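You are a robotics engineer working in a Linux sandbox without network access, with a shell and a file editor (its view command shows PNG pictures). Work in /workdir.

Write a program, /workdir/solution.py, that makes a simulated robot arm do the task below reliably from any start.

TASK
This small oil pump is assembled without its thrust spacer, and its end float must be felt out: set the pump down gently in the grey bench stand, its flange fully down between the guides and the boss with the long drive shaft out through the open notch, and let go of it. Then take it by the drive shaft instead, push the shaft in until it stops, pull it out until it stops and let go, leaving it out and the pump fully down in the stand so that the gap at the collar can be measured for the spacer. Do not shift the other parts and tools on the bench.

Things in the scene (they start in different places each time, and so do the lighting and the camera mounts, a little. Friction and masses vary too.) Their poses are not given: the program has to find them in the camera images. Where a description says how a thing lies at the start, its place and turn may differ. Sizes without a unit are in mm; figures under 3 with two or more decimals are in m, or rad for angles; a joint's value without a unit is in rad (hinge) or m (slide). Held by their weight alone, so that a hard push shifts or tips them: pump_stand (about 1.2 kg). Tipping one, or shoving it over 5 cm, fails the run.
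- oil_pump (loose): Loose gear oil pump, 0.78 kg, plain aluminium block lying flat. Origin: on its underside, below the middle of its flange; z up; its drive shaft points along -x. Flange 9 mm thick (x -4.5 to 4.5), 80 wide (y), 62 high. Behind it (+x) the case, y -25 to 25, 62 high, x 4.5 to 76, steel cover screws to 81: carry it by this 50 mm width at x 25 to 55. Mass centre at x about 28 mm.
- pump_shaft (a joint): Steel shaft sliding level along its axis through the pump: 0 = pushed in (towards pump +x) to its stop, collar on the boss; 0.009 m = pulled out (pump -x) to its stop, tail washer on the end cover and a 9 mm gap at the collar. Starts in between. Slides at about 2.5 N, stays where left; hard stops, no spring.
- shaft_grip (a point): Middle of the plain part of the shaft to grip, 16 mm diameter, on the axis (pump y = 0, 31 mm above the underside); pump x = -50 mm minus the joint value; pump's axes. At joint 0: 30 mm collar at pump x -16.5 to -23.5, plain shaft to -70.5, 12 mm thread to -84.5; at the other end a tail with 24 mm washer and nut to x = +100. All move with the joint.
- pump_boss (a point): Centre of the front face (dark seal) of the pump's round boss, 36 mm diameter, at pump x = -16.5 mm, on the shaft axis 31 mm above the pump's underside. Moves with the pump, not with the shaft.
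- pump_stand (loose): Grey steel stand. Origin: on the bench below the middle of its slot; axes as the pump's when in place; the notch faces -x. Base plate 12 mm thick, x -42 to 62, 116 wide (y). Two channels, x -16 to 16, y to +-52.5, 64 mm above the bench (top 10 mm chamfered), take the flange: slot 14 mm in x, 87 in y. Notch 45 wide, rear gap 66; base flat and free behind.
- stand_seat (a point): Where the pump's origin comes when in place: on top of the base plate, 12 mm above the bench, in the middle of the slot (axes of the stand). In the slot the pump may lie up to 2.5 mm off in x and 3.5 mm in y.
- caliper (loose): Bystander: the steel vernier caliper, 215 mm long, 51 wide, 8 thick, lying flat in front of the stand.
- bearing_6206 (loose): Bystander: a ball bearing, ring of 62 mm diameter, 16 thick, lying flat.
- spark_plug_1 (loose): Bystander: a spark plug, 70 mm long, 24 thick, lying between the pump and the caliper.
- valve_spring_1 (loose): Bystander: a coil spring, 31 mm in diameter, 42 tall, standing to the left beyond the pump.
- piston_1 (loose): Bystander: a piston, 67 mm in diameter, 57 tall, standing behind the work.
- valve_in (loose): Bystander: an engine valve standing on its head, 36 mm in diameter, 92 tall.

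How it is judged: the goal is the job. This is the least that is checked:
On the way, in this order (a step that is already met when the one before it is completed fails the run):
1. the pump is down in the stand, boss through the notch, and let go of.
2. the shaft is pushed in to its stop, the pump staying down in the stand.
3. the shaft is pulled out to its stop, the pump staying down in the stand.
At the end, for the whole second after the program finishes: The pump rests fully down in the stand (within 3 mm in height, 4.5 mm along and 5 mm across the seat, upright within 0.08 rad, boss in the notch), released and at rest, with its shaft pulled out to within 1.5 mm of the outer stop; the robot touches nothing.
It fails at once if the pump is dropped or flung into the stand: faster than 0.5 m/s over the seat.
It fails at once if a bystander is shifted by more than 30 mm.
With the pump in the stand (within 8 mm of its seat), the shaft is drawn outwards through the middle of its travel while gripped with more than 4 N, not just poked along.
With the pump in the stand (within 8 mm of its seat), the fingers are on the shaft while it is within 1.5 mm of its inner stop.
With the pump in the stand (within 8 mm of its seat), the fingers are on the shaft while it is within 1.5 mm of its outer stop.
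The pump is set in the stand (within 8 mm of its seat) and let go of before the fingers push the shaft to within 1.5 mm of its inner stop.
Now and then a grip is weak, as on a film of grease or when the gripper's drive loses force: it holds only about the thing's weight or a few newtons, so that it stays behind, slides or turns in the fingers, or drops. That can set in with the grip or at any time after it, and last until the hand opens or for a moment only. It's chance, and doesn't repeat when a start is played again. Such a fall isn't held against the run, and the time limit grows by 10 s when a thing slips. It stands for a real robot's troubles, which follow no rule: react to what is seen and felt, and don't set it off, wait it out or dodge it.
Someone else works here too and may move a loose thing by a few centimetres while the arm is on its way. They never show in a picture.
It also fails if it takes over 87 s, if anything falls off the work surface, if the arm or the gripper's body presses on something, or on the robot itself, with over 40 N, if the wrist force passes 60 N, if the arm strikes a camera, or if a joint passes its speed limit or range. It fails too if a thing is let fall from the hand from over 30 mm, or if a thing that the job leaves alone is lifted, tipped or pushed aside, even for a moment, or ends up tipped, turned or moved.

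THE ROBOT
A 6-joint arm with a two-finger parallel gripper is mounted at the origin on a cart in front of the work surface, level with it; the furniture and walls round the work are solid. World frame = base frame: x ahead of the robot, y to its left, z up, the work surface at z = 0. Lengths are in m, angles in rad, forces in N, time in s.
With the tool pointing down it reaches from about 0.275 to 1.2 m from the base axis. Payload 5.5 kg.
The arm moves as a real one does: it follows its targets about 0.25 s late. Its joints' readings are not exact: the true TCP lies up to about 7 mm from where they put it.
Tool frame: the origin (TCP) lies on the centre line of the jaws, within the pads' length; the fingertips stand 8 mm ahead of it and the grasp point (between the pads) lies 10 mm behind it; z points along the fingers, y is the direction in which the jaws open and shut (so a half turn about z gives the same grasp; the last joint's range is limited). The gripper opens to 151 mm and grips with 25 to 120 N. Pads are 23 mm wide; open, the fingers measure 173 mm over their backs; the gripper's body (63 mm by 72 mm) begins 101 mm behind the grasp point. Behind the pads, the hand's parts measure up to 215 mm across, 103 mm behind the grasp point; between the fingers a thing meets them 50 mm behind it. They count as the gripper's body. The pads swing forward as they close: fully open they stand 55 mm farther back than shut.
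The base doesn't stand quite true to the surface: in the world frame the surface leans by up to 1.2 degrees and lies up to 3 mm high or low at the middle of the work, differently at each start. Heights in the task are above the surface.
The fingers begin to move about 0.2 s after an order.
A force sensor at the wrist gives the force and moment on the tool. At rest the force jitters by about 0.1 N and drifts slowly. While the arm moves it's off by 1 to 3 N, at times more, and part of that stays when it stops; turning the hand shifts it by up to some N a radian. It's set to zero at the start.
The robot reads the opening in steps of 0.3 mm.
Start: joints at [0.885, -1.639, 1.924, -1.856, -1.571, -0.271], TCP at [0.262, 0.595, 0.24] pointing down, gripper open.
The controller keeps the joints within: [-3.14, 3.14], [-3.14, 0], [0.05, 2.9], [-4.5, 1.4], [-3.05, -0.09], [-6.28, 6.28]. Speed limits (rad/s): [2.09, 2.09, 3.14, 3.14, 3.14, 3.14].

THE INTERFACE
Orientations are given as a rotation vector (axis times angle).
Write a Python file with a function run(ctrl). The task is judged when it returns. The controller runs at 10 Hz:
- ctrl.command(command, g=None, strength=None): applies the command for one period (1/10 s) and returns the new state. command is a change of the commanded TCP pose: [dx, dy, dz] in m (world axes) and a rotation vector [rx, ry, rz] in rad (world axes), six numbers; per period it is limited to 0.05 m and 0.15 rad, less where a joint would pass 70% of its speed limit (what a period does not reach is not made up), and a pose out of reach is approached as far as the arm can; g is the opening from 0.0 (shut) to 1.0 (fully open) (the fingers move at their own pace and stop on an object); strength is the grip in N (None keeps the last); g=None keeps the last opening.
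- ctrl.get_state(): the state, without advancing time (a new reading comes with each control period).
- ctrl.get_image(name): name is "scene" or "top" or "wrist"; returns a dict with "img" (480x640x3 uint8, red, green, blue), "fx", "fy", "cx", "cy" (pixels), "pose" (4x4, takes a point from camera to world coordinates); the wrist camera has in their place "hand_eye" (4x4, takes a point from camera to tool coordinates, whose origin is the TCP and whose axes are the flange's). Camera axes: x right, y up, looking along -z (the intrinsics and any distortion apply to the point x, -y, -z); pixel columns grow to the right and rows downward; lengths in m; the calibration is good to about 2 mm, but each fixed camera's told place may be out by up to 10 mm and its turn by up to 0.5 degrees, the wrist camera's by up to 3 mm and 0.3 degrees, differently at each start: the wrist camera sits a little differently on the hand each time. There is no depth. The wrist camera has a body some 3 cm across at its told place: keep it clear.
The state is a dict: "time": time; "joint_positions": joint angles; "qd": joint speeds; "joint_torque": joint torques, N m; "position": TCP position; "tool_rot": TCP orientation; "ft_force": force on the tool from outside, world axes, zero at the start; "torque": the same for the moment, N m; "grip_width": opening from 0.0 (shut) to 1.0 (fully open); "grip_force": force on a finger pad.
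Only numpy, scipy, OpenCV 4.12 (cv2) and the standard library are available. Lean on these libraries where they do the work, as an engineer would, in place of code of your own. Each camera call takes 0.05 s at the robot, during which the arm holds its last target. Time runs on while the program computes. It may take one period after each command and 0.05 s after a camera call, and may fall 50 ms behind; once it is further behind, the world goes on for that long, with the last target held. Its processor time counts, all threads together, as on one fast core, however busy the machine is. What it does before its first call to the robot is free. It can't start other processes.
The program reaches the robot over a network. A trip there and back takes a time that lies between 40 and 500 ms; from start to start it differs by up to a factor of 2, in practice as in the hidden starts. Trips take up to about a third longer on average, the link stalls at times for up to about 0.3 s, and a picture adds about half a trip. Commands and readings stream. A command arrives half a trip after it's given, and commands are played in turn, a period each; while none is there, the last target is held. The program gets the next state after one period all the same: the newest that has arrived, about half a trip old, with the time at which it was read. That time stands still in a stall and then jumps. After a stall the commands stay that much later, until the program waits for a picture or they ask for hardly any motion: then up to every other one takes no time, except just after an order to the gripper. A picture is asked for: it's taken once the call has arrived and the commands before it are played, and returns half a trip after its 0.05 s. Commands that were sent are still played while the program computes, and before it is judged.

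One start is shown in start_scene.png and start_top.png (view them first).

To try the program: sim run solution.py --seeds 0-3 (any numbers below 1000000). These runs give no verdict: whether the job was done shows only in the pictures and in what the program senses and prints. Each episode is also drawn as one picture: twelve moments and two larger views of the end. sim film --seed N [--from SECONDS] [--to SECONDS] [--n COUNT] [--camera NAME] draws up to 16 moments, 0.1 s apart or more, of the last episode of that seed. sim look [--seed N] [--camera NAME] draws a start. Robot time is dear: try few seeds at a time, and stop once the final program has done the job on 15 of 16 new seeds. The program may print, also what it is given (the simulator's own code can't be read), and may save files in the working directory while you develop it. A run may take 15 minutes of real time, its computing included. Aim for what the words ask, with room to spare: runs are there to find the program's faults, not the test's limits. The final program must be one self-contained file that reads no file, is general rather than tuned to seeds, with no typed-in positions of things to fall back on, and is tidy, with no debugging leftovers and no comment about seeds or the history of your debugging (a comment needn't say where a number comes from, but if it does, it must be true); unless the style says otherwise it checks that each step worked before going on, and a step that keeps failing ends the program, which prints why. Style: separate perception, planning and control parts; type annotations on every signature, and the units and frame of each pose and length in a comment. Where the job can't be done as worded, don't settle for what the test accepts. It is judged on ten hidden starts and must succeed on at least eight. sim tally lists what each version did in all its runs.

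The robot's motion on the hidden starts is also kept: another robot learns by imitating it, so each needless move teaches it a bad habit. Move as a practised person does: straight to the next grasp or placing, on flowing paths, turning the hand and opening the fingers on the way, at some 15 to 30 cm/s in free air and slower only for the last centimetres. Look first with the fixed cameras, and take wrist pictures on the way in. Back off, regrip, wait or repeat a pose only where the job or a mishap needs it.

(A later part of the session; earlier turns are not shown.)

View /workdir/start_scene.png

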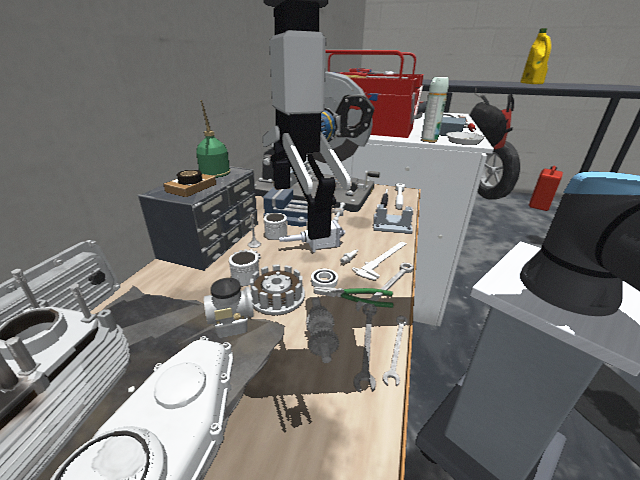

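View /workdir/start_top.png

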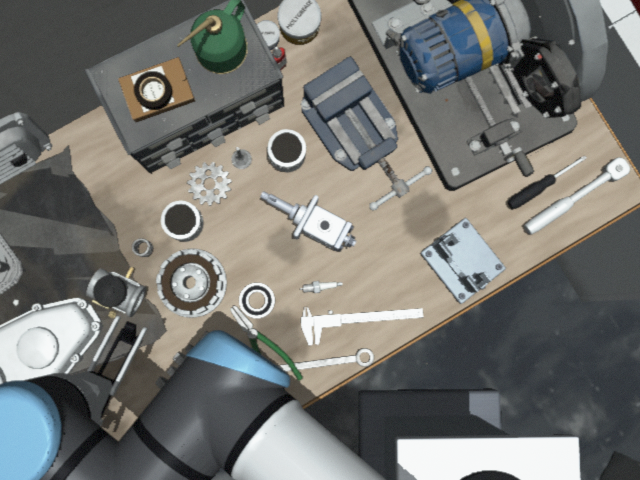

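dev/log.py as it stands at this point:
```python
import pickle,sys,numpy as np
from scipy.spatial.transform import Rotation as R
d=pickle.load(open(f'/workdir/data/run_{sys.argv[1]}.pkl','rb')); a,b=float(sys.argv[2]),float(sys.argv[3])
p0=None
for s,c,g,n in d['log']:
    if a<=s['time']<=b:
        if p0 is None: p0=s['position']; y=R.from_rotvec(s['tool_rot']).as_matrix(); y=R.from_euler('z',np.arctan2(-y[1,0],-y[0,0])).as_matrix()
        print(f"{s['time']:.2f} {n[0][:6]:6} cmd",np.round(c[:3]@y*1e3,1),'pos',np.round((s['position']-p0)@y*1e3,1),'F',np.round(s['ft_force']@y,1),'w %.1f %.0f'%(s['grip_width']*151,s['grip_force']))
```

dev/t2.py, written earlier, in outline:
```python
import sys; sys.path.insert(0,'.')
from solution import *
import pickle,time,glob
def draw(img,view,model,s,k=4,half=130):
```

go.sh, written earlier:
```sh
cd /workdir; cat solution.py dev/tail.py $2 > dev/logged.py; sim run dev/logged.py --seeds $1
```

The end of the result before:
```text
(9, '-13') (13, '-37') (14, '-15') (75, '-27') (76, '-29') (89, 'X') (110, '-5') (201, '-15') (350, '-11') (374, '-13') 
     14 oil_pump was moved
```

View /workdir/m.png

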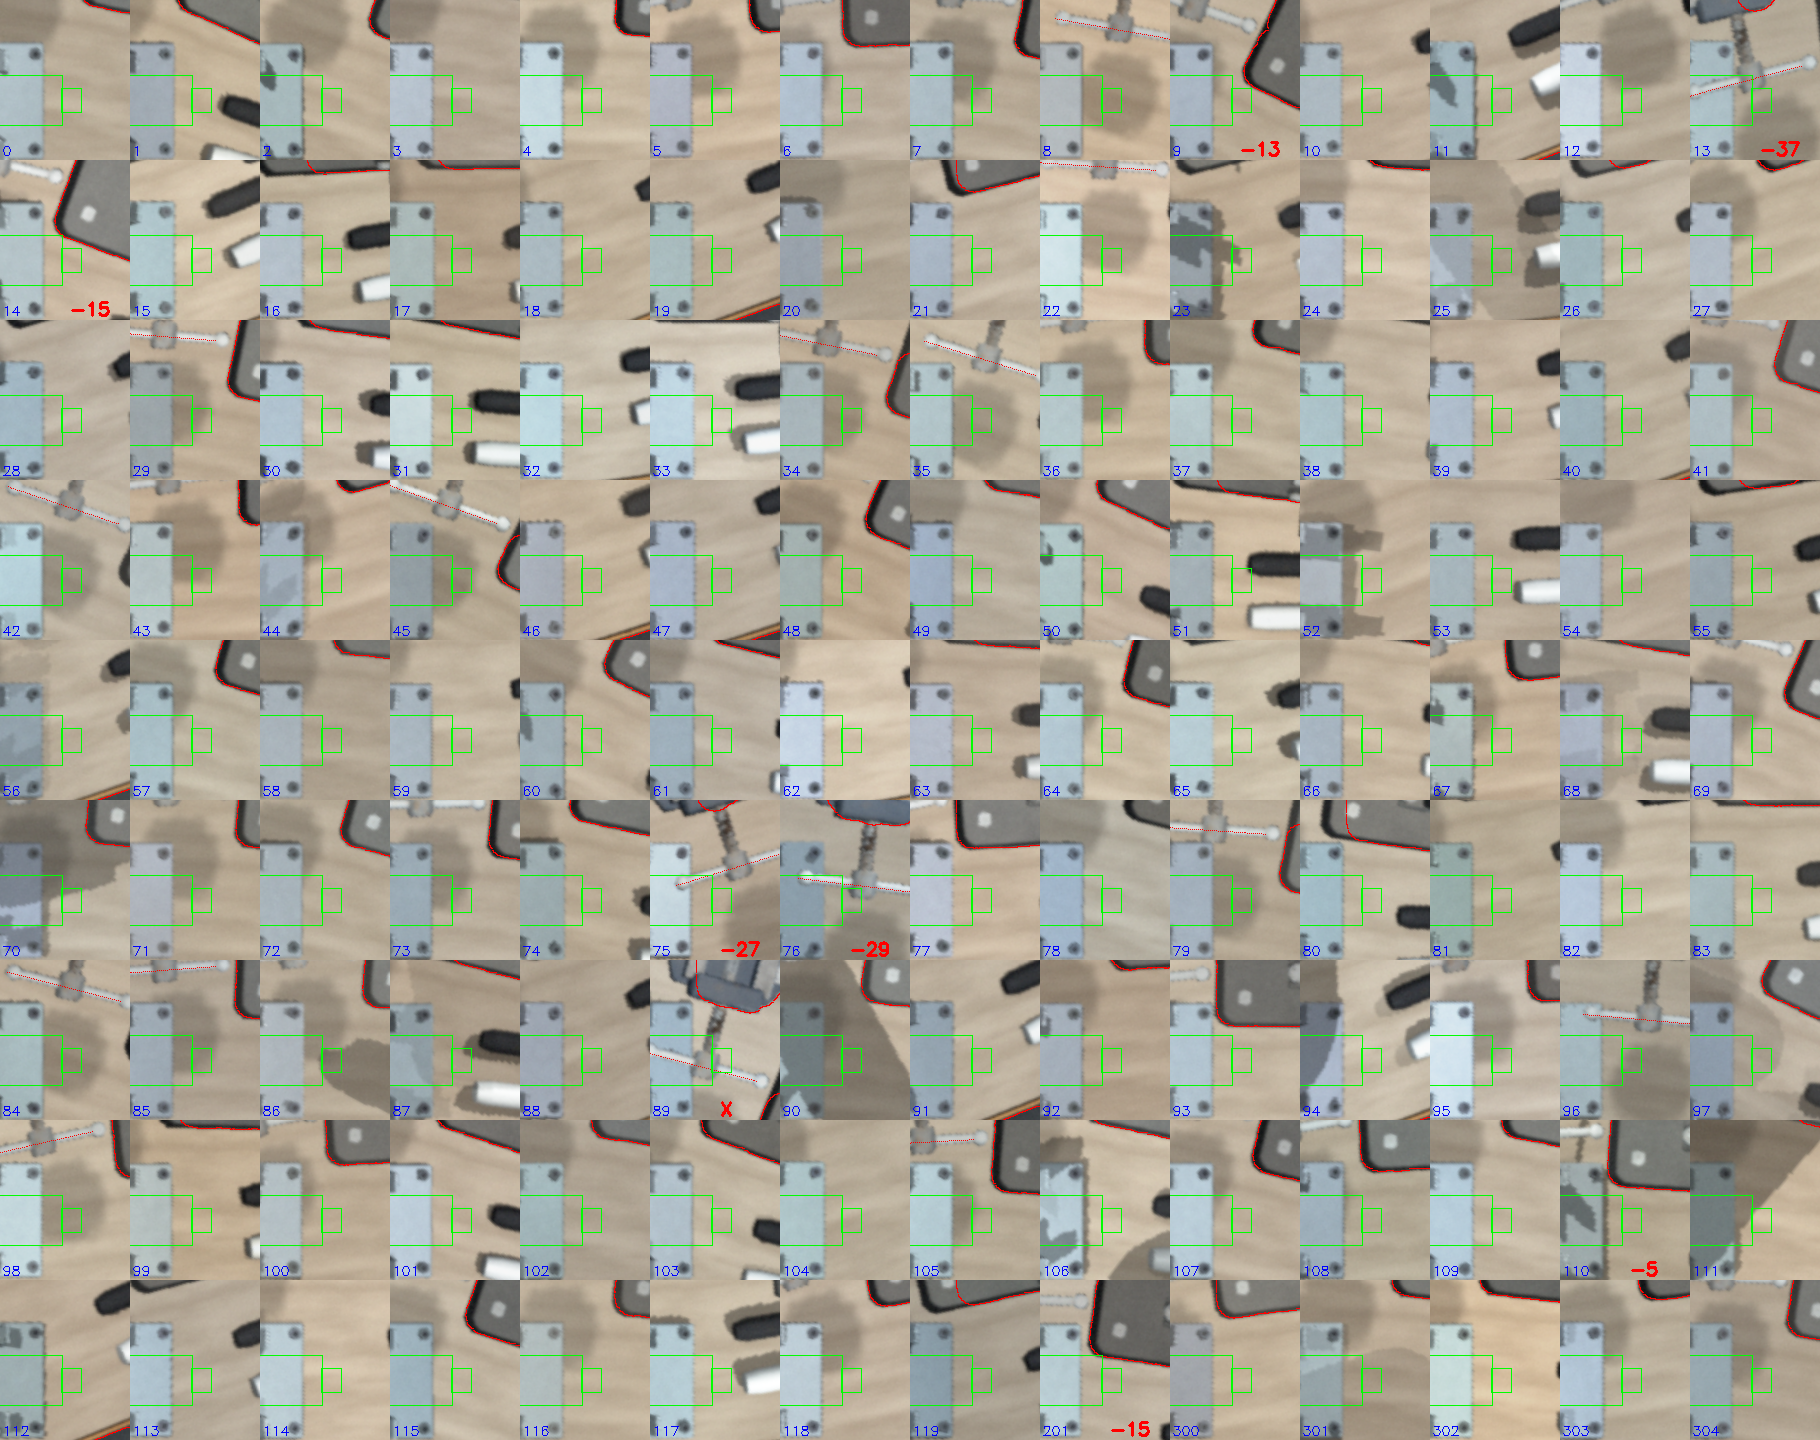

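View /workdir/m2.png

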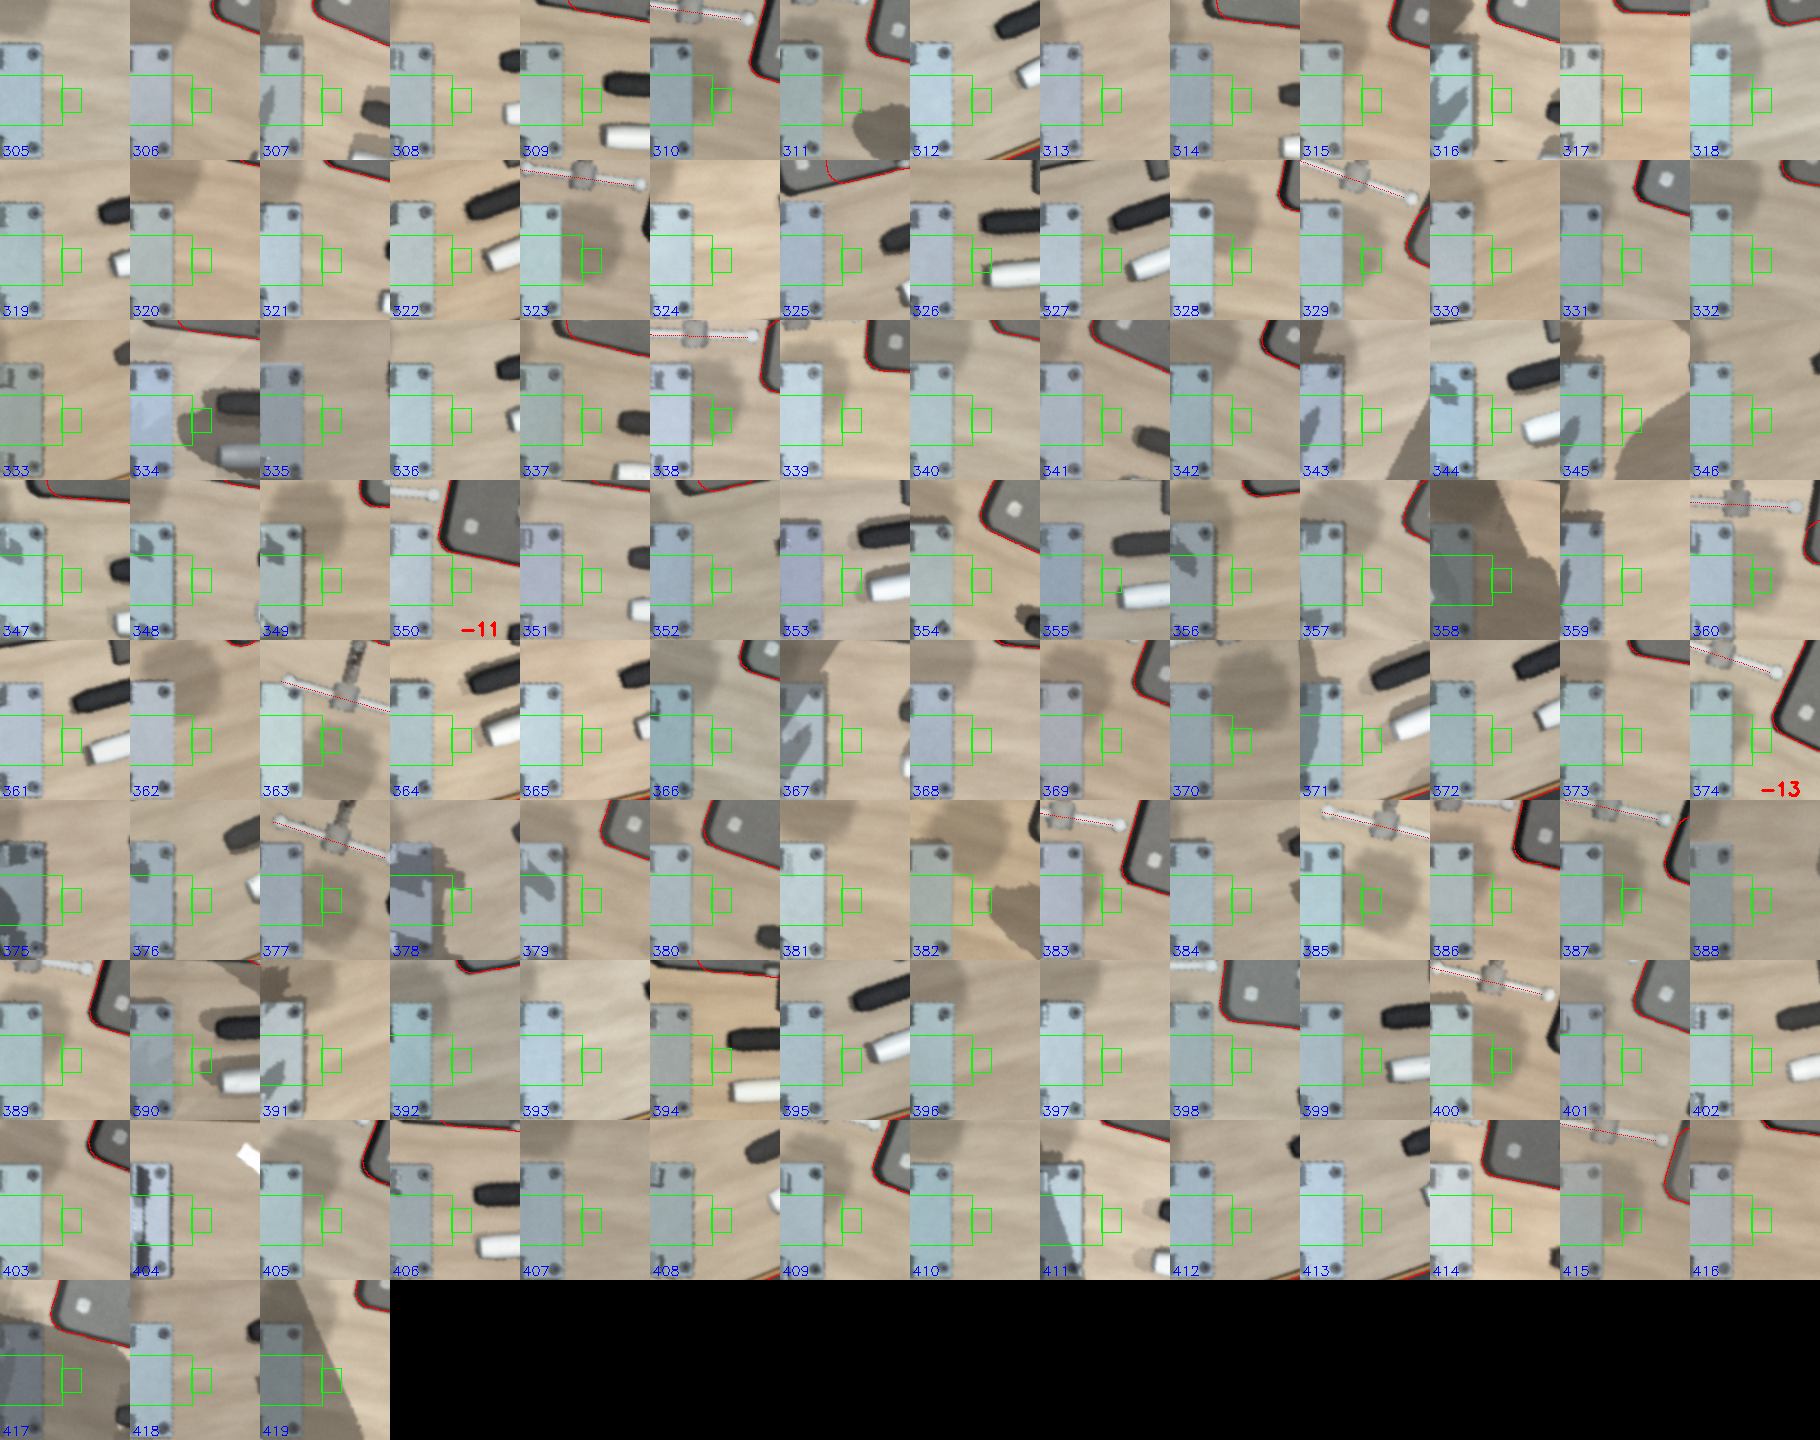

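```bash
cd /workdir && python3 dev/log.py 75400 5.2 9.0; sim film --seed 203 --from 5.5 --to 9.4 --n 12 --camera wrist
```

```text
5.22 move   cmd [ 0.1  0.1 -7.8] pos [0. 0. 0.] F [0.5 0.3 1.1] w 64.0 0
5.32 move   cmd [ 0.1  0.1 -4.7] pos [ 0.6 -1.4 -7. ] F [-0.1  1.2  1.8] w 64.0 0
5.41 move   cmd [ 0.   0.  -1.6] pos [  1.1  -2.3 -15.3] F [-0.2  0.2  1.4] w 64.0 0
5.51 settle cmd [0. 0. 0.] pos [  1.4  -2.9 -25.2] F [-0.2  0.5  0.4] w 64.0 0
5.62 settle cmd [0. 0. 0.] pos [  1.6  -3.2 -35.3] F [-0.4 -1.2  0.8] w 64.0 0
5.69 settle cmd [0. 0. 0.] pos [  1.6  -3.2 -41.1] F [ 1.   0.5 -0.1] w 64.0 0
5.69 grip   cmd [0. 0. 0.] pos [  1.6  -3.2 -41.1] F [ 1.   0.5 -0.1] w 64.0 0
5.69 hold_u cmd [0. 0. 0.] pos [  1.6  -3.2 -41.1] F [ 1.   0.5 -0.1] w 64.0 0
6.00 hold_u cmd [0. 0. 0.] pos [  1.8  -3.2 -51.9] F [-0.3  0.2  0. ] w 64.0 0
6.10 hold_u cmd [0. 0. 0.] pos [  1.8  -3.2 -52.6] F [0.1 0.3 0.3] w 64.0 0
6.21 hold_u cmd [0. 0. 0.] pos [  1.8  -3.2 -53. ] F [0.2 0.1 0.3] w 64.0 0
6.26 hold_u cmd [0. 0. 0.] pos [  1.9  -3.2 -53.1] F [0.2 0.1 0.6] w 63.4 0
6.38 hold_u cmd [0. 0. 0.] pos [  2.4  -3.2 -52.7] F [2.1 0.7 4.2] w 47.8 79
6.52 move   cmd [0.  0.  3.5] pos [  2.4  -3.2 -52.7] F [-1.7 -0.9  9.9] w 47.8 80
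6.59 move   cmd [0.  0.  8.2] pos [  2.4  -3.2 -52.7] F [-1.7 -0.7  9.7] w 47.8 80
6.71 move   cmd [ 0.   0.  14.5] pos [  2.4  -3.2 -52.7] F [-1.7 -0.7 10. ] w 47.8 80
6.79 move   cmd [ 0.   0.  20.3] pos [  2.5  -3.2 -52.7] F [-1.7 -0.9  9.8] w 47.8 80
6.84 move   cmd [-0.1 -0.4 19.9] pos [  2.5  -3.2 -52.6] F [ 1.6 -0.3  3.6] w 47.8 79
6.93 move   cmd [-0.7 -3.3 13.6] pos [  1.8  -3.2 -52.4] F [ 0.4 -0.4 -6.6] w 47.8 79
7.10 move   cmd [-1.4 -6.2  8.7] pos [  1.1  -3.3 -45.4] F [ 0.5 -1.3 -7.4] w 47.2 79
7.22 move   cmd [-2.2 -9.8  4.6] pos [  1.3  -3.3 -32.9] F [ 0.  -0.2 -5.6] w 45.8 79
7.25 move   cmd [ -3.1 -14.3   0.6] pos [  1.4  -3.3 -28.1] F [-0.8 -0.9 -5.8] w 44.7 79
7.35 move   cmd [ -4.1 -18.5   0. ] pos [  2.1  -3.4 -11.7] F [0.2 0.7 0.1] w 20.1 0
7.49 pull_b cmd [0. 0. 0.] pos [ 2.  -5.7 10.5] F [-0.8  0.9  1. ] w 0.0 0
7.61 releas cmd [0. 0. 0.] pos [  0.8 -10.9  24.3] F [ 0.2 -0.2  0.8] w 0.0 0
7.67 releas cmd [0. 0. 0.] pos [ -0.1 -15.   29.3] F [1.1 0.7 0.5] w 0.0 0
7.76 move   cmd [0.  0.  2.8] pos [ -2.1 -23.9  34.6] F [0.5 0.7 1.2] w 0.0 0
7.91 move   cmd [0.  0.  8.3] pos [ -6.1 -41.5  38.5] F [-0.5 -1.2  1.8] w -0.0 0
8.02 move   cmd [ 0.   0.  12.7] pos [ -7.9 -48.9  39.6] F [-0.4 -0.5 -0. ] w 8.9 0
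8.09 move   cmd [ 0.3  1.4 10. ] pos [ -8.6 -51.8  40. ] F [ 0.5 -0.4  0.1] w 21.0 0
8.18 move   cmd [1.  4.3 7.2] pos [ -9.2 -53.7  40.5] F [-0.1 -0.3  0.1] w 35.8 0
8.28 move   cmd [1.7 7.1 4.6] pos [ -9.5 -54.7  42. ] F [0.1 0.  0.2] w 50.3 0
8.34 move   cmd [ 2.3 10.   2. ] pos [ -9.6 -55.1  44.6] F [ 0.5 -0.3 -0. ] w 61.2 0
8.51 move   cmd [ 2.8 12.   0.1] pos [ -9.5 -55.2  57.2] F [-0.8 -0.2  0.9] w 64.0 0
8.60 move   cmd [ 2.4 10.2  0. ] pos [ -9.2 -54.2  65.4] F [ 0.6 -0.5  1.1] w 64.0 0
8.68 move   cmd [1.4 6.1 0. ] pos [ -8.6 -52.1  72.2] F [0.9 0.  0.6] w 64.0 0
8.81 move   cmd [0.5 2.  0. ] pos [ -7.1 -45.8  80.1] F [-0.9 -0.3  1.3] w 64.0 0
8.92 settle cmd [0. 0. 0.] pos [ -5.1 -37.4  84.3] F [-0.6 -0.2  0.4] w 64.0 0
picture: /workdir/pics/part_4_203.png
```

View /workdir/pics/part_4_203.png

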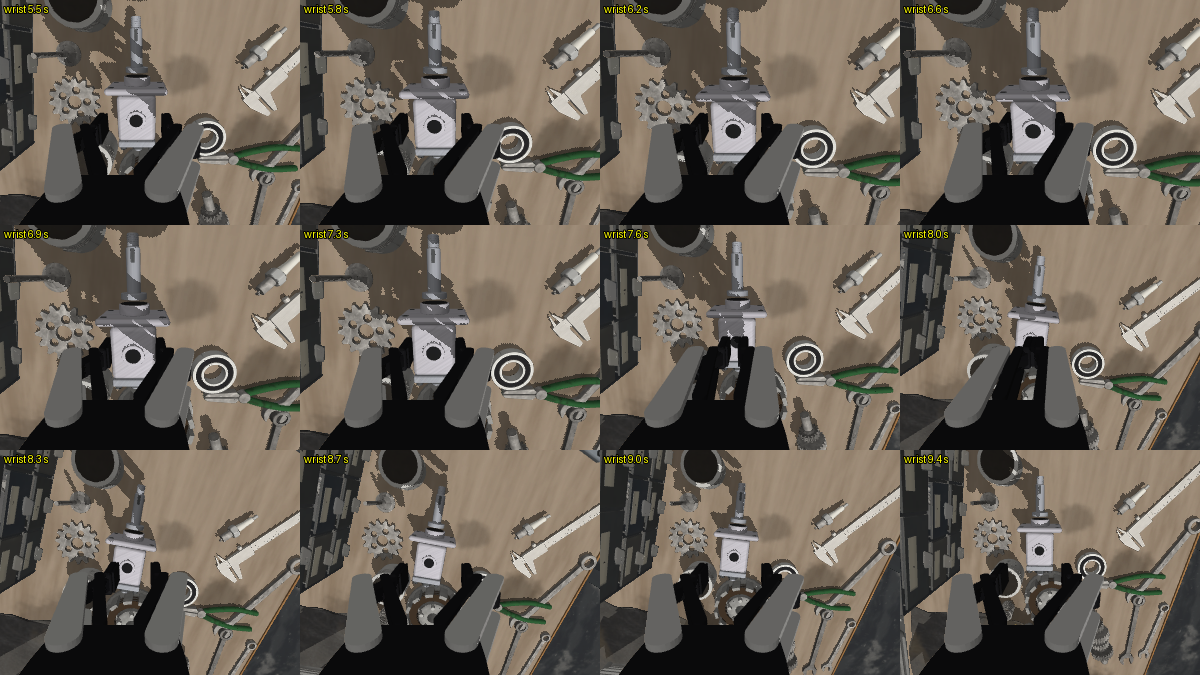

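```bash
cd /workdir && md5sum solution.py && sim run solution.py --seeds 201 | tee f0.txt && sim run solution.py --seeds 204-211 | tee f1.txt
```

```text
4e4e63edba4a7073e3b3cdd626ba9088  solution.py
seed 201: ran (30.68 s, 0.72 s of it while the program computed)
  peaks (forces smoothed over 0.04 s; joint_speed as a share of its limit): {'wrist_N': 13.49, 'joint_speed': 0.41}
  printed:
    Something is in the pump's way: sliding the stand by 14 mm.
    Done: the pump is in the stand with a gap of 9.2 mm at the collar.
seed 201 drawn, picture: /workdir/pics/film_65_201.png
1 run
seed 204: ran (26.68 s, 0.59 s of it while the program computed)
  peaks (forces smoothed over 0.04 s; joint_speed as a share of its limit): {'wrist_N': 13.89, 'joint_speed': 0.43}
  printed:
    Done: the pump is in the stand with a gap of 9.3 mm at the collar.
seed 205: ran (27.55 s, 0.54 s of it while the program computed)
  peaks (forces smoothed over 0.04 s; joint_speed as a share of its limit): {'wrist_N': 14.88, 'joint_speed': 0.27}; upsets: ['oil_pump was moved 21 mm at 3.3 s']
  printed:
    Done: the pump is in the stand with a gap of 9.1 mm at the collar.
seed 206: ran (28.22 s, 0.53 s of it while the program computed)
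  peaks (forces smoothed over 0.04 s; joint_speed as a share of its limit): {'wrist_N': 15.31, 'joint_speed': 0.31}; upsets: ['oil_pump was moved 22 mm at 3.5 s']
  printed:
    Done: the pump is in the stand with a gap of 9.2 mm at the collar.
seed 207: ran (25.39 s, 0.5 s of it while the program computed)
  peaks (forces smoothed over 0.04 s; joint_speed as a share of its limit): {'wrist_N': 12.59, 'joint_speed': 0.37}; upsets: ['oil_pump was moved 16 mm at 2.0 s']
  printed:
    Done: the pump is in the stand with a gap of 9.1 mm at the collar.
seed 208: ran (32.49 s, 0.6 s of it while the program computed)
  peaks (forces smoothed over 0.04 s; joint_speed as a share of its limit): {'wrist_N': 18.47, 'joint_speed': 0.41}
  printed:
    Try 1: the pump slipped out of the fingers.
    Done: the pump is in the stand with a gap of 9.5 mm at the collar.
seed 209: ran (63.24 s, 1.27 s of it while the program computed)
  peaks (forces smoothed over 0.04 s; joint_speed as a share of its limit): {'wrist_N': 26.88, 'joint_speed': 0.66}
  printed:
    Try 1: nothing took the pump's weight.
    Try 2: nothing took the pump's weight.
    Try 3: the pump does not show in the stand.
    Try 4: the fingers closed to 39 mm on the pump's case.
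    Stopped: 4 tries went wrong.
seed 210: ran (29.11 s, 0.57 s of it while the program computed)
  peaks (forces smoothed over 0.04 s; joint_speed as a share of its limit): {'wrist_N': 15.5, 'joint_speed': 0.44}; upsets: ['oil_pump was moved 23 mm at 3.3 s']
  printed:
    Done: the pump is in the stand with a gap of 9.1 mm at the collar.
seed 211: ran (25.08 s, 0.68 s of it while the program computed)
  peaks (forces smoothed over 0.04 s; joint_speed as a share of its limit): {'wrist_N': 16.59, 'joint_speed': 0.35}; upsets: ['oil_pump was moved 22 mm at 2.6 s']
  printed:
    Done: the pump is in the stand with a gap of 9.0 mm at the collar.
seed 204 drawn, picture: /workdir/pics/film_73_204.png
seed 205 drawn, picture: /workdir/pics/film_73_205.png
seed 206 drawn, picture: /workdir/pics/film_73_206.png
seed 207 drawn, picture: /workdir/pics/film_73_207.png
seed 208 drawn, picture: /workdir/pics/film_73_208.png
seed 209 drawn, picture: /workdir/pics/film_73_209.png
seed 210 drawn, picture: /workdir/pics/film_73_210.png
seed 211 drawn, picture: /workdir/pics/film_73_211.png
8 run
```

View /workdir/pics/film_73_209.png

```bash
cd /workdir && sim film --seed 209 --from 6 --to 21 --n 16 --camera wrist
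```

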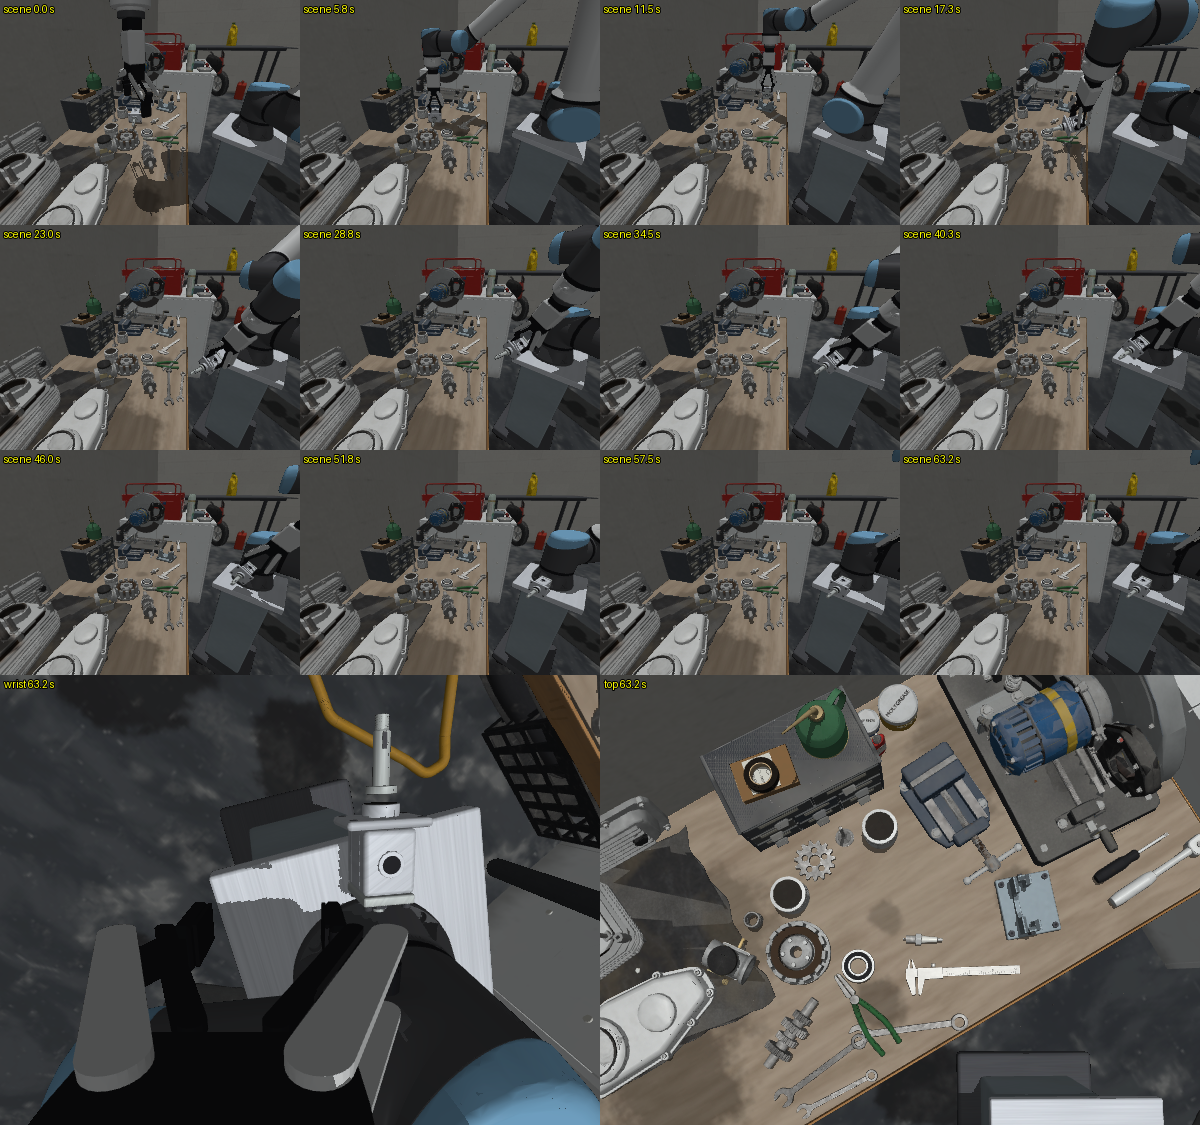

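```text
picture: /workdir/pics/part_5_209.png
```

View /workdir/pics/part_5_209.png

```bash
cd /workdir && bash dev/go.sh 209
```

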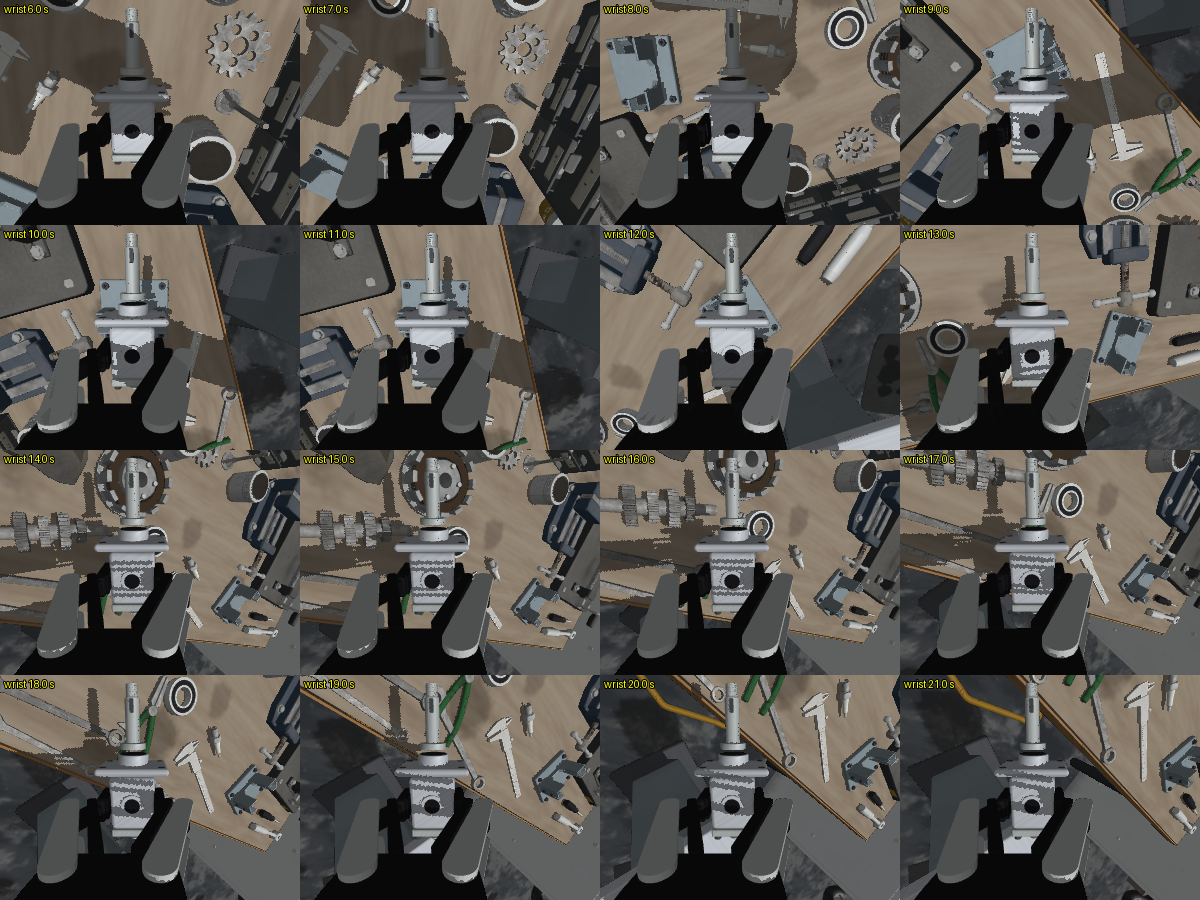

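```text
seed 209: ran (51.38 s, 1.46 s of it while the program computed)
  peaks (forces smoothed over 0.04 s; joint_speed as a share of its limit): {'wrist_N': 11.63, 'joint_speed': 0.56}
  printed:
    0.3 pump  [538.3, 352.5, -33.8] yaw -49.47 n [0.   0.01] j 6.69 m 0.86
    0.4 stand [513.0, 56.5, -23.3] yaw 100.91 n [0. 0.] j 4.50 m 0.67
    0.4 handle [584.2, 139.2, -0.1] yaw 32.88 n [ 0.01 -0.  ] j 4.50 m 0.89
    4.0 pump  [538.2, 362.6, 6.3] yaw -49.74 n [ 0.58 -0.14] j 5.27 m 0.93
    10.0 pump  [508.7, 70.1, 92.8] yaw 100.38 n [-0.08 -0.57] j 5.56 m 0.81
    10.0 stand [515.6, 71.5, 6.3] yaw 100.81 n [ 0.14 -0.53] j 4.50 m 0.58
    10.3 stand [515.6, 71.5, 6.2] yaw 100.81 n [ 0.14 -0.53] j 4.50 m 0.58
    10.4 stand [511.9, 91.1, 6.1] yaw -79.24 n [-0.02  0.38] j 4.50 m 0.79
    14.5 pump  [346.7, 476.3, 106.0] yaw -123.01 n [-22.5   16.15] j 5.47 m 0.85
    14.6 stand [510.8, 88.4, 3.2] yaw -78.91 n [ 0.21 -0.47] j 4.50 m 0.68
    14.7 stand None
       feel False crept 8.5 at 9.2 F -0.1
    Try 1: nothing took the pump's weight.
    27.7 pump  [142.2, 280.0, 98.8] yaw -111.71 n [-22.02  17.21] j 5.53 m 0.89
    27.8 stand [512.7, 92.3, 4.5] yaw -79.30 n [ 0.54 -0.12] j 4.50 m 0.75
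    27.8 stand [516.5, 72.3, 4.6] yaw 100.54 n [0.33 0.18] j 4.50 m 0.55
       feel True crept 8.5 at 10.2 F 5.1
    42.2 pump  None
    42.5 pump  None
    42.5 pump  None
    Try 2: the pump does not show in the stand.
    46.8 pump  None
    47.0 pump  None
    47.0 pump  None
    49.9 pump  None
    49.9 stand [513.0, 56.5, -23.2] yaw 100.94 n [0. 0.] j 4.50 m 0.67
    Stopped: the top camera does not show the pump upright.
    tag 40842
seed 209 drawn, picture: /workdir/pics/film_74_209.png
1 run
```

```bash
cd /workdir && python3 - <<'E'
import sys; sys.path.insert(0,'dev')
from t2 import *
d=pickle.load(open('data/run_40842.pkl','rb'))
for s,c,g,n in d['log'][:150:5]: print('%.1f'%s['time'],np.round(s['joint_positions'],2),np.round(c,3))
R=pickle.load(open('data/tops.pkl','rb')); yaw=lambda f:np.degrees(np.arctan2(f[1,0],f[0,0]))
print('stand',np.sort([int(yaw(r[0])) for r in R.values()]))
print('pump',np.sort([int(yaw(r[2])) for r in R.values()]))
print([(k,round(r[1],2)) for k,r in R.items() if not -120<yaw(r[0])<0])
sh=d['pics'][0][1]; v=View(sh,np.array(sh['pose']))
fr=poses_from_marks(v, STAND, [pose(v.onto_level(v.centre[None], 0.0)[0])], 1.0, np.pi)
for f in likeliest(v,STAND,fr,8): print(show(refine(v,STAND,f,.05,.002)))
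q=[]
for fn in glob.glob('data/run_*.pkl'):
    L=pickle.load(open(fn,'rb'))['log']
    if L: a=np.array([s['joint_positions'][5] for s,*_ in L]); q.append((round(a.min(),1),round(a.max(),1),round(a[-1],1)))
print(np.array(sorted(q)).tolist())
E
```

```text
0.5 [ 0.88 -1.64  1.92 -1.86 -1.57 -0.27] [ 0.002 -0.002 -0.001 -0.     0.     0.008]
1.1 [ 0.87 -1.64  1.93 -1.86 -1.57 -0.32] [ 0.017 -0.015 -0.004 -0.     0.     0.064]
1.5 [ 0.75 -1.67  1.98 -1.88 -1.57 -0.64] [ 0.017 -0.015 -0.004 -0.     0.     0.064]
2.0 [ 0.57 -1.68  2.02 -1.92 -1.57 -1.11] [ 0.017 -0.015 -0.004 -0.     0.     0.064]
2.5 [ 0.39 -1.65  2.04 -1.96 -1.57 -1.63] [ 0.005 -0.005 -0.01  -0.     0.     0.02 ]
3.0 [ 0.28 -1.59  2.05 -2.03 -1.57 -1.96] [0. 0. 0. 0. 0. 0.]
3.5 [ 0.26 -1.55  2.09 -2.11 -1.57 -2.02] [0. 0. 0. 0. 0. 0.]
4.5 [ 0.26 -1.54  2.09 -2.12 -1.57 -2.02] [ 0.     0.001 -0.011  0.     0.001 -0.   ]
5.0 [ 0.27 -1.5   2.11 -2.18 -1.57 -2.01] [0. 0. 0. 0. 0. 0.]
5.4 [ 0.27 -1.47  2.13 -2.22 -1.57 -2.01] [0. 0. 0. 0. 0. 0.]
6.0 [ 0.27 -1.47  2.13 -2.22 -1.57 -2.01] [0.    0.    0.008 0.    0.    0.   ]
6.5 [ 0.27 -1.49  2.11 -2.19 -1.57 -2.01] [-0.001 -0.004  0.008  0.    -0.     0.043]
7.0 [ 0.27 -1.54  2.07 -2.08 -1.57 -2.04] [-0.003 -0.01   0.     0.001 -0.     0.116]
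7.5 [ 0.22 -1.6   2.08 -2.04 -1.57 -2.45] [-0.003 -0.01   0.     0.001 -0.     0.116]
7.9 [ 0.15 -1.66  2.13 -2.04 -1.57 -3.04] [-0.003 -0.01   0.     0.001 -0.     0.116]
8.5 [ 0.05 -1.72  2.19 -2.03 -1.57 -3.74] [-0.003 -0.01   0.     0.001 -0.     0.116]
9.0 [-0.05 -1.78  2.23 -2.02 -1.57 -4.44] [-0.    -0.002  0.     0.    -0.     0.018]
9.5 [-0.13 -1.82  2.26 -2.01 -1.57 -4.96] [0. 0. 0. 0. 0. 0.]
10.8 [-0.15 -1.82  2.27 -2.01 -1.57 -5.05] [ 0.    -0.001  0.001  0.     0.     0.069]
11.3 [-0.15 -1.83  2.26 -2.   -1.57 -5.22] [ 0.001 -0.002  0.     0.     0.     0.124]
11.8 [-0.17 -1.82  2.25 -2.   -1.57 -5.78] [ 0.001 -0.002  0.     0.     0.     0.124]
12.3 [-0.07 -1.79  2.23 -2.   -1.62 -6.25] [ 0.001 -0.002  0.     0.     0.     0.124]
12.8 [ 0.29 -1.7   2.17 -2.03 -1.77 -6.28] [ 0.001 -0.002  0.     0.     0.     0.124]
13.3 [ 0.66 -1.65  2.16 -2.06 -1.93 -6.28] [ 0.    -0.001  0.     0.     0.     0.067]
13.8 [ 0.93 -1.64  2.19 -2.1  -2.04 -6.28] [0. 0. 0. 0. 0. 0.]
14.9 [ 1.   -1.64  2.2  -2.11 -2.08 -6.28] [ 0.001 -0.002 -0.     0.001  0.002  0.003]
15.4 [ 1.01 -1.64  2.2  -2.1  -2.07 -6.28] [ 0.004 -0.008 -0.     0.003  0.01   0.015]
15.9 [ 1.01 -1.67  2.22 -2.09 -2.07 -6.28] [ 0.004 -0.008 -0.     0.003  0.01   0.015]
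16.4 [ 1.02 -1.7   2.25 -2.07 -2.07 -6.28] [ 0.004 -0.008 -0.     0.003  0.01   0.015]
16.9 [ 1.03 -1.74  2.28 -2.04 -2.06 -6.28] [ 0.004 -0.008 -0.     0.003  0.01   0.015]
stand [-83 -83 -83 -82 -82 -82 -82 -81 -81 -81 -81 -81 -81 -81 -80 -80 -80 -80
 -79 -79 -79 -79 -79 -79 -79 -78 -78 -78 -78 -77 -77 -77 -77 -77 -77 -77
 -77 -76 -76 -76 -76 -76 -76 -76 -75 -75 -74 -74 -74 -74 -74 -74 -74 -74
 -73 -73 -73 -73 -72 -72 -71 -71 -71 -71 -70 -70 -70 -70 -70 -70 -69 -69
 -69 -69 -69 -69 -68 -68 -67 -67 -67 -67 -67 -67 -67 -67 -67 -67 -66 -66
 -66 -66 -64 -64 -64 -64 -63 -63 -63 -63 -63 -62 -62 -62 -62 -61 -61 -61
 -61 -61 -61 -61 -60 -60 -60 -60 -60 -60 -60 -60 -59 -59 -59 -59 -59 -59
 -58 -58 -58 -58 -58 -58 -58 -58 -57 -57 -57 -57 -57 -56 -56 -56 -56 -55
 -55 -55 -55 -55 -54 -54 -54 -54 -53 -53 -53 -53 -53 -53 -53 -53 -53 -53
 -53 -53 -52 -52 -52 -52 -52 -52 -52 -52 -52 -52 -51 -51 -51 -51 -50 -50
 -49 -49 -49 -49 -49 -49 -49 -49 -48 -48 -48 -48 -48 -47 -47 -47 -47 -47
 -46 -46 -45 -45 -45 -45 -45 -44 -44 -44 -44 -44 -44 -44 -43 -43 -43 -43
 -42 -42 -42 -41 -41 -41 -40 -40 -40 -40 -39 -39 -39 -39 -38 -38 -38 -38
 -38 -37 -37 -37 -36 -35 121]
pump [-179 -175 -173 -172 -158 -156 -153 -152 -152 -150 -149 -148 -147 -141
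 -137 -135 -134 -126 -126 -124 -124 -122 -120 -118 -117 -115 -114 -112
 -111 -108 -108 -106 -104 -103 -103 -102  -99  -98  -98  -96  -96  -96
  -95  -95  -94  -93  -93  -92  -92  -91  -91  -91  -90  -87  -87  -86
  -85  -82  -82  -82  -81  -80  -80  -77  -74  -73  -73  -71  -71  -69
  -68  -66  -64  -62  -60  -60  -59  -58  -57  -57  -56  -56  -55  -55
  -54  -51  -50  -50  -49  -45  -44  -44  -42  -42  -38  -36  -32  -31
  -31  -27  -27  -26  -25  -20  -19  -17  -16  -15  -15  -14  -12   -9
   -7   -7   -6   -5   -5   -3   -2   -1    0    2    7    9   11   13
   13   15   18   20   21   23   25   27   28   30   30   30   32   33
   34   35   36   37   39   40   42   42   44   44   44   44   45   47
   48   48   49   51   51   51   52   52   53   53   54   55   55   55
   56   58   58   59   60   62   63   64   65   66   69   70   71   73
   73   73   74   74   74   75   75   77   78   79   79   79   79   79
   79   79   80   81   81   82   83   86   90   91   95  100  101  105
  106  109  110  112  117  117  118  120  121  122  126  127  129  130
  132  132  138  138  139  140  145  148  157  158  164  165  173  173
  173  175  178]
[(404, np.float64(0.67))]
[509.2  76.4 -22.3] yaw -79.24 n [-0.    0.03] j 4.50 m 0.65
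[513.   56.5 -23.3] yaw 100.91 n [0. 0.] j 4.50 m 0.67
[464.1 940.6  -8.2] yaw -52.61 n [ 0. -0.] j 4.50 m 0.14
[4.544e+02 9.246e+02 3.000e-01] yaw 35.28 n [-0. -0.] j 4.50 m 0.20
[477.4 922.1  -3.2] yaw 125.03 n [-0.  0.] j 4.50 m 0.21
[509.2  76.4 -22.3] yaw -79.24 n [-0.    0.03] j 4.50 m 0.65
[5.103e+02 7.790e+01 5.000e-01] yaw -73.42 n [ 0. -0.] j 4.50 m 0.31
[4.698e+02 9.380e+02 5.000e-01] yaw -57.54 n [-0.  0.] j 4.50 m 0.11
[[-6.3, -0.3, -6.3], [-4.0, -0.3, -2.4], [-3.9, -0.3, -2.6], [-3.8, -0.3, -2.4], [-3.7, -0.3, -2.7], [-3.7, -0.3, -2.3], [-3.6, -0.3, -2.5], [-3.6, -0.3, -1.9], [-3.5, -0.3, -2.0], [-3.5, -0.3, -0.3], [-3.4, -0.3, -2.0], [-3.3, -0.3, -1.9], [-3.1, -0.3, -2.4], [-2.8, -0.3, -2.3], [-2.8, -0.3, -1.9], [-2.7, -0.3, -2.3], [-2.7, -0.3, -2.1], [-2.6, -0.3, -2.6], [-2.5, -0.3, -2.5], [-2.5, -0.3, -2.5], [-2.5, -0.3, -2.5], [-2.5, 1.1, -2.5], [-2.4, -0.3, -2.4], [-2.4, -0.3, -2.4], [-2.4, -0.3, -2.4], [-2.4, -0.3, -2.3], [-2.4, -0.3, -2.1], [-2.3, -0.3, -2.3], [-2.3, -0.3, -2.3], [-2.3, -0.3, -0.3], [-2.3, -0.0, -2.3], [-2.3, 1.4, -2.3], [-2.2, -0.3, -2.2], [-2.2, -0.3, -2.2], [-2.2, 0.7, -2.2], [-2.1, -0.3, -2.1], [-2.1, -0.3, -2.1], [-2.1, -0.3, -2.0], [-2.1, -0.3, -0.3], [-2.1, 0.8, -2.0], [-2.1, 1.5, -2.1], [-2.0, -0.3, -2.0], [-2.0, 1.3, -2.0], [-1.9, 0.4, -1.9], [-0.3, 3.7, 3.6], [-0.3, 3.8, 3.6], [-0.3, 3.8, 3.7], [-0.3, 3.8, 3.7], [-0.3, 3.9, 3.8], [-0.3, 4.4, 4.2], [-0.3, 4.4, 4.2], [-0.3, 4.5, 4.3], [-0.3, 6.0, 6.0]]
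```

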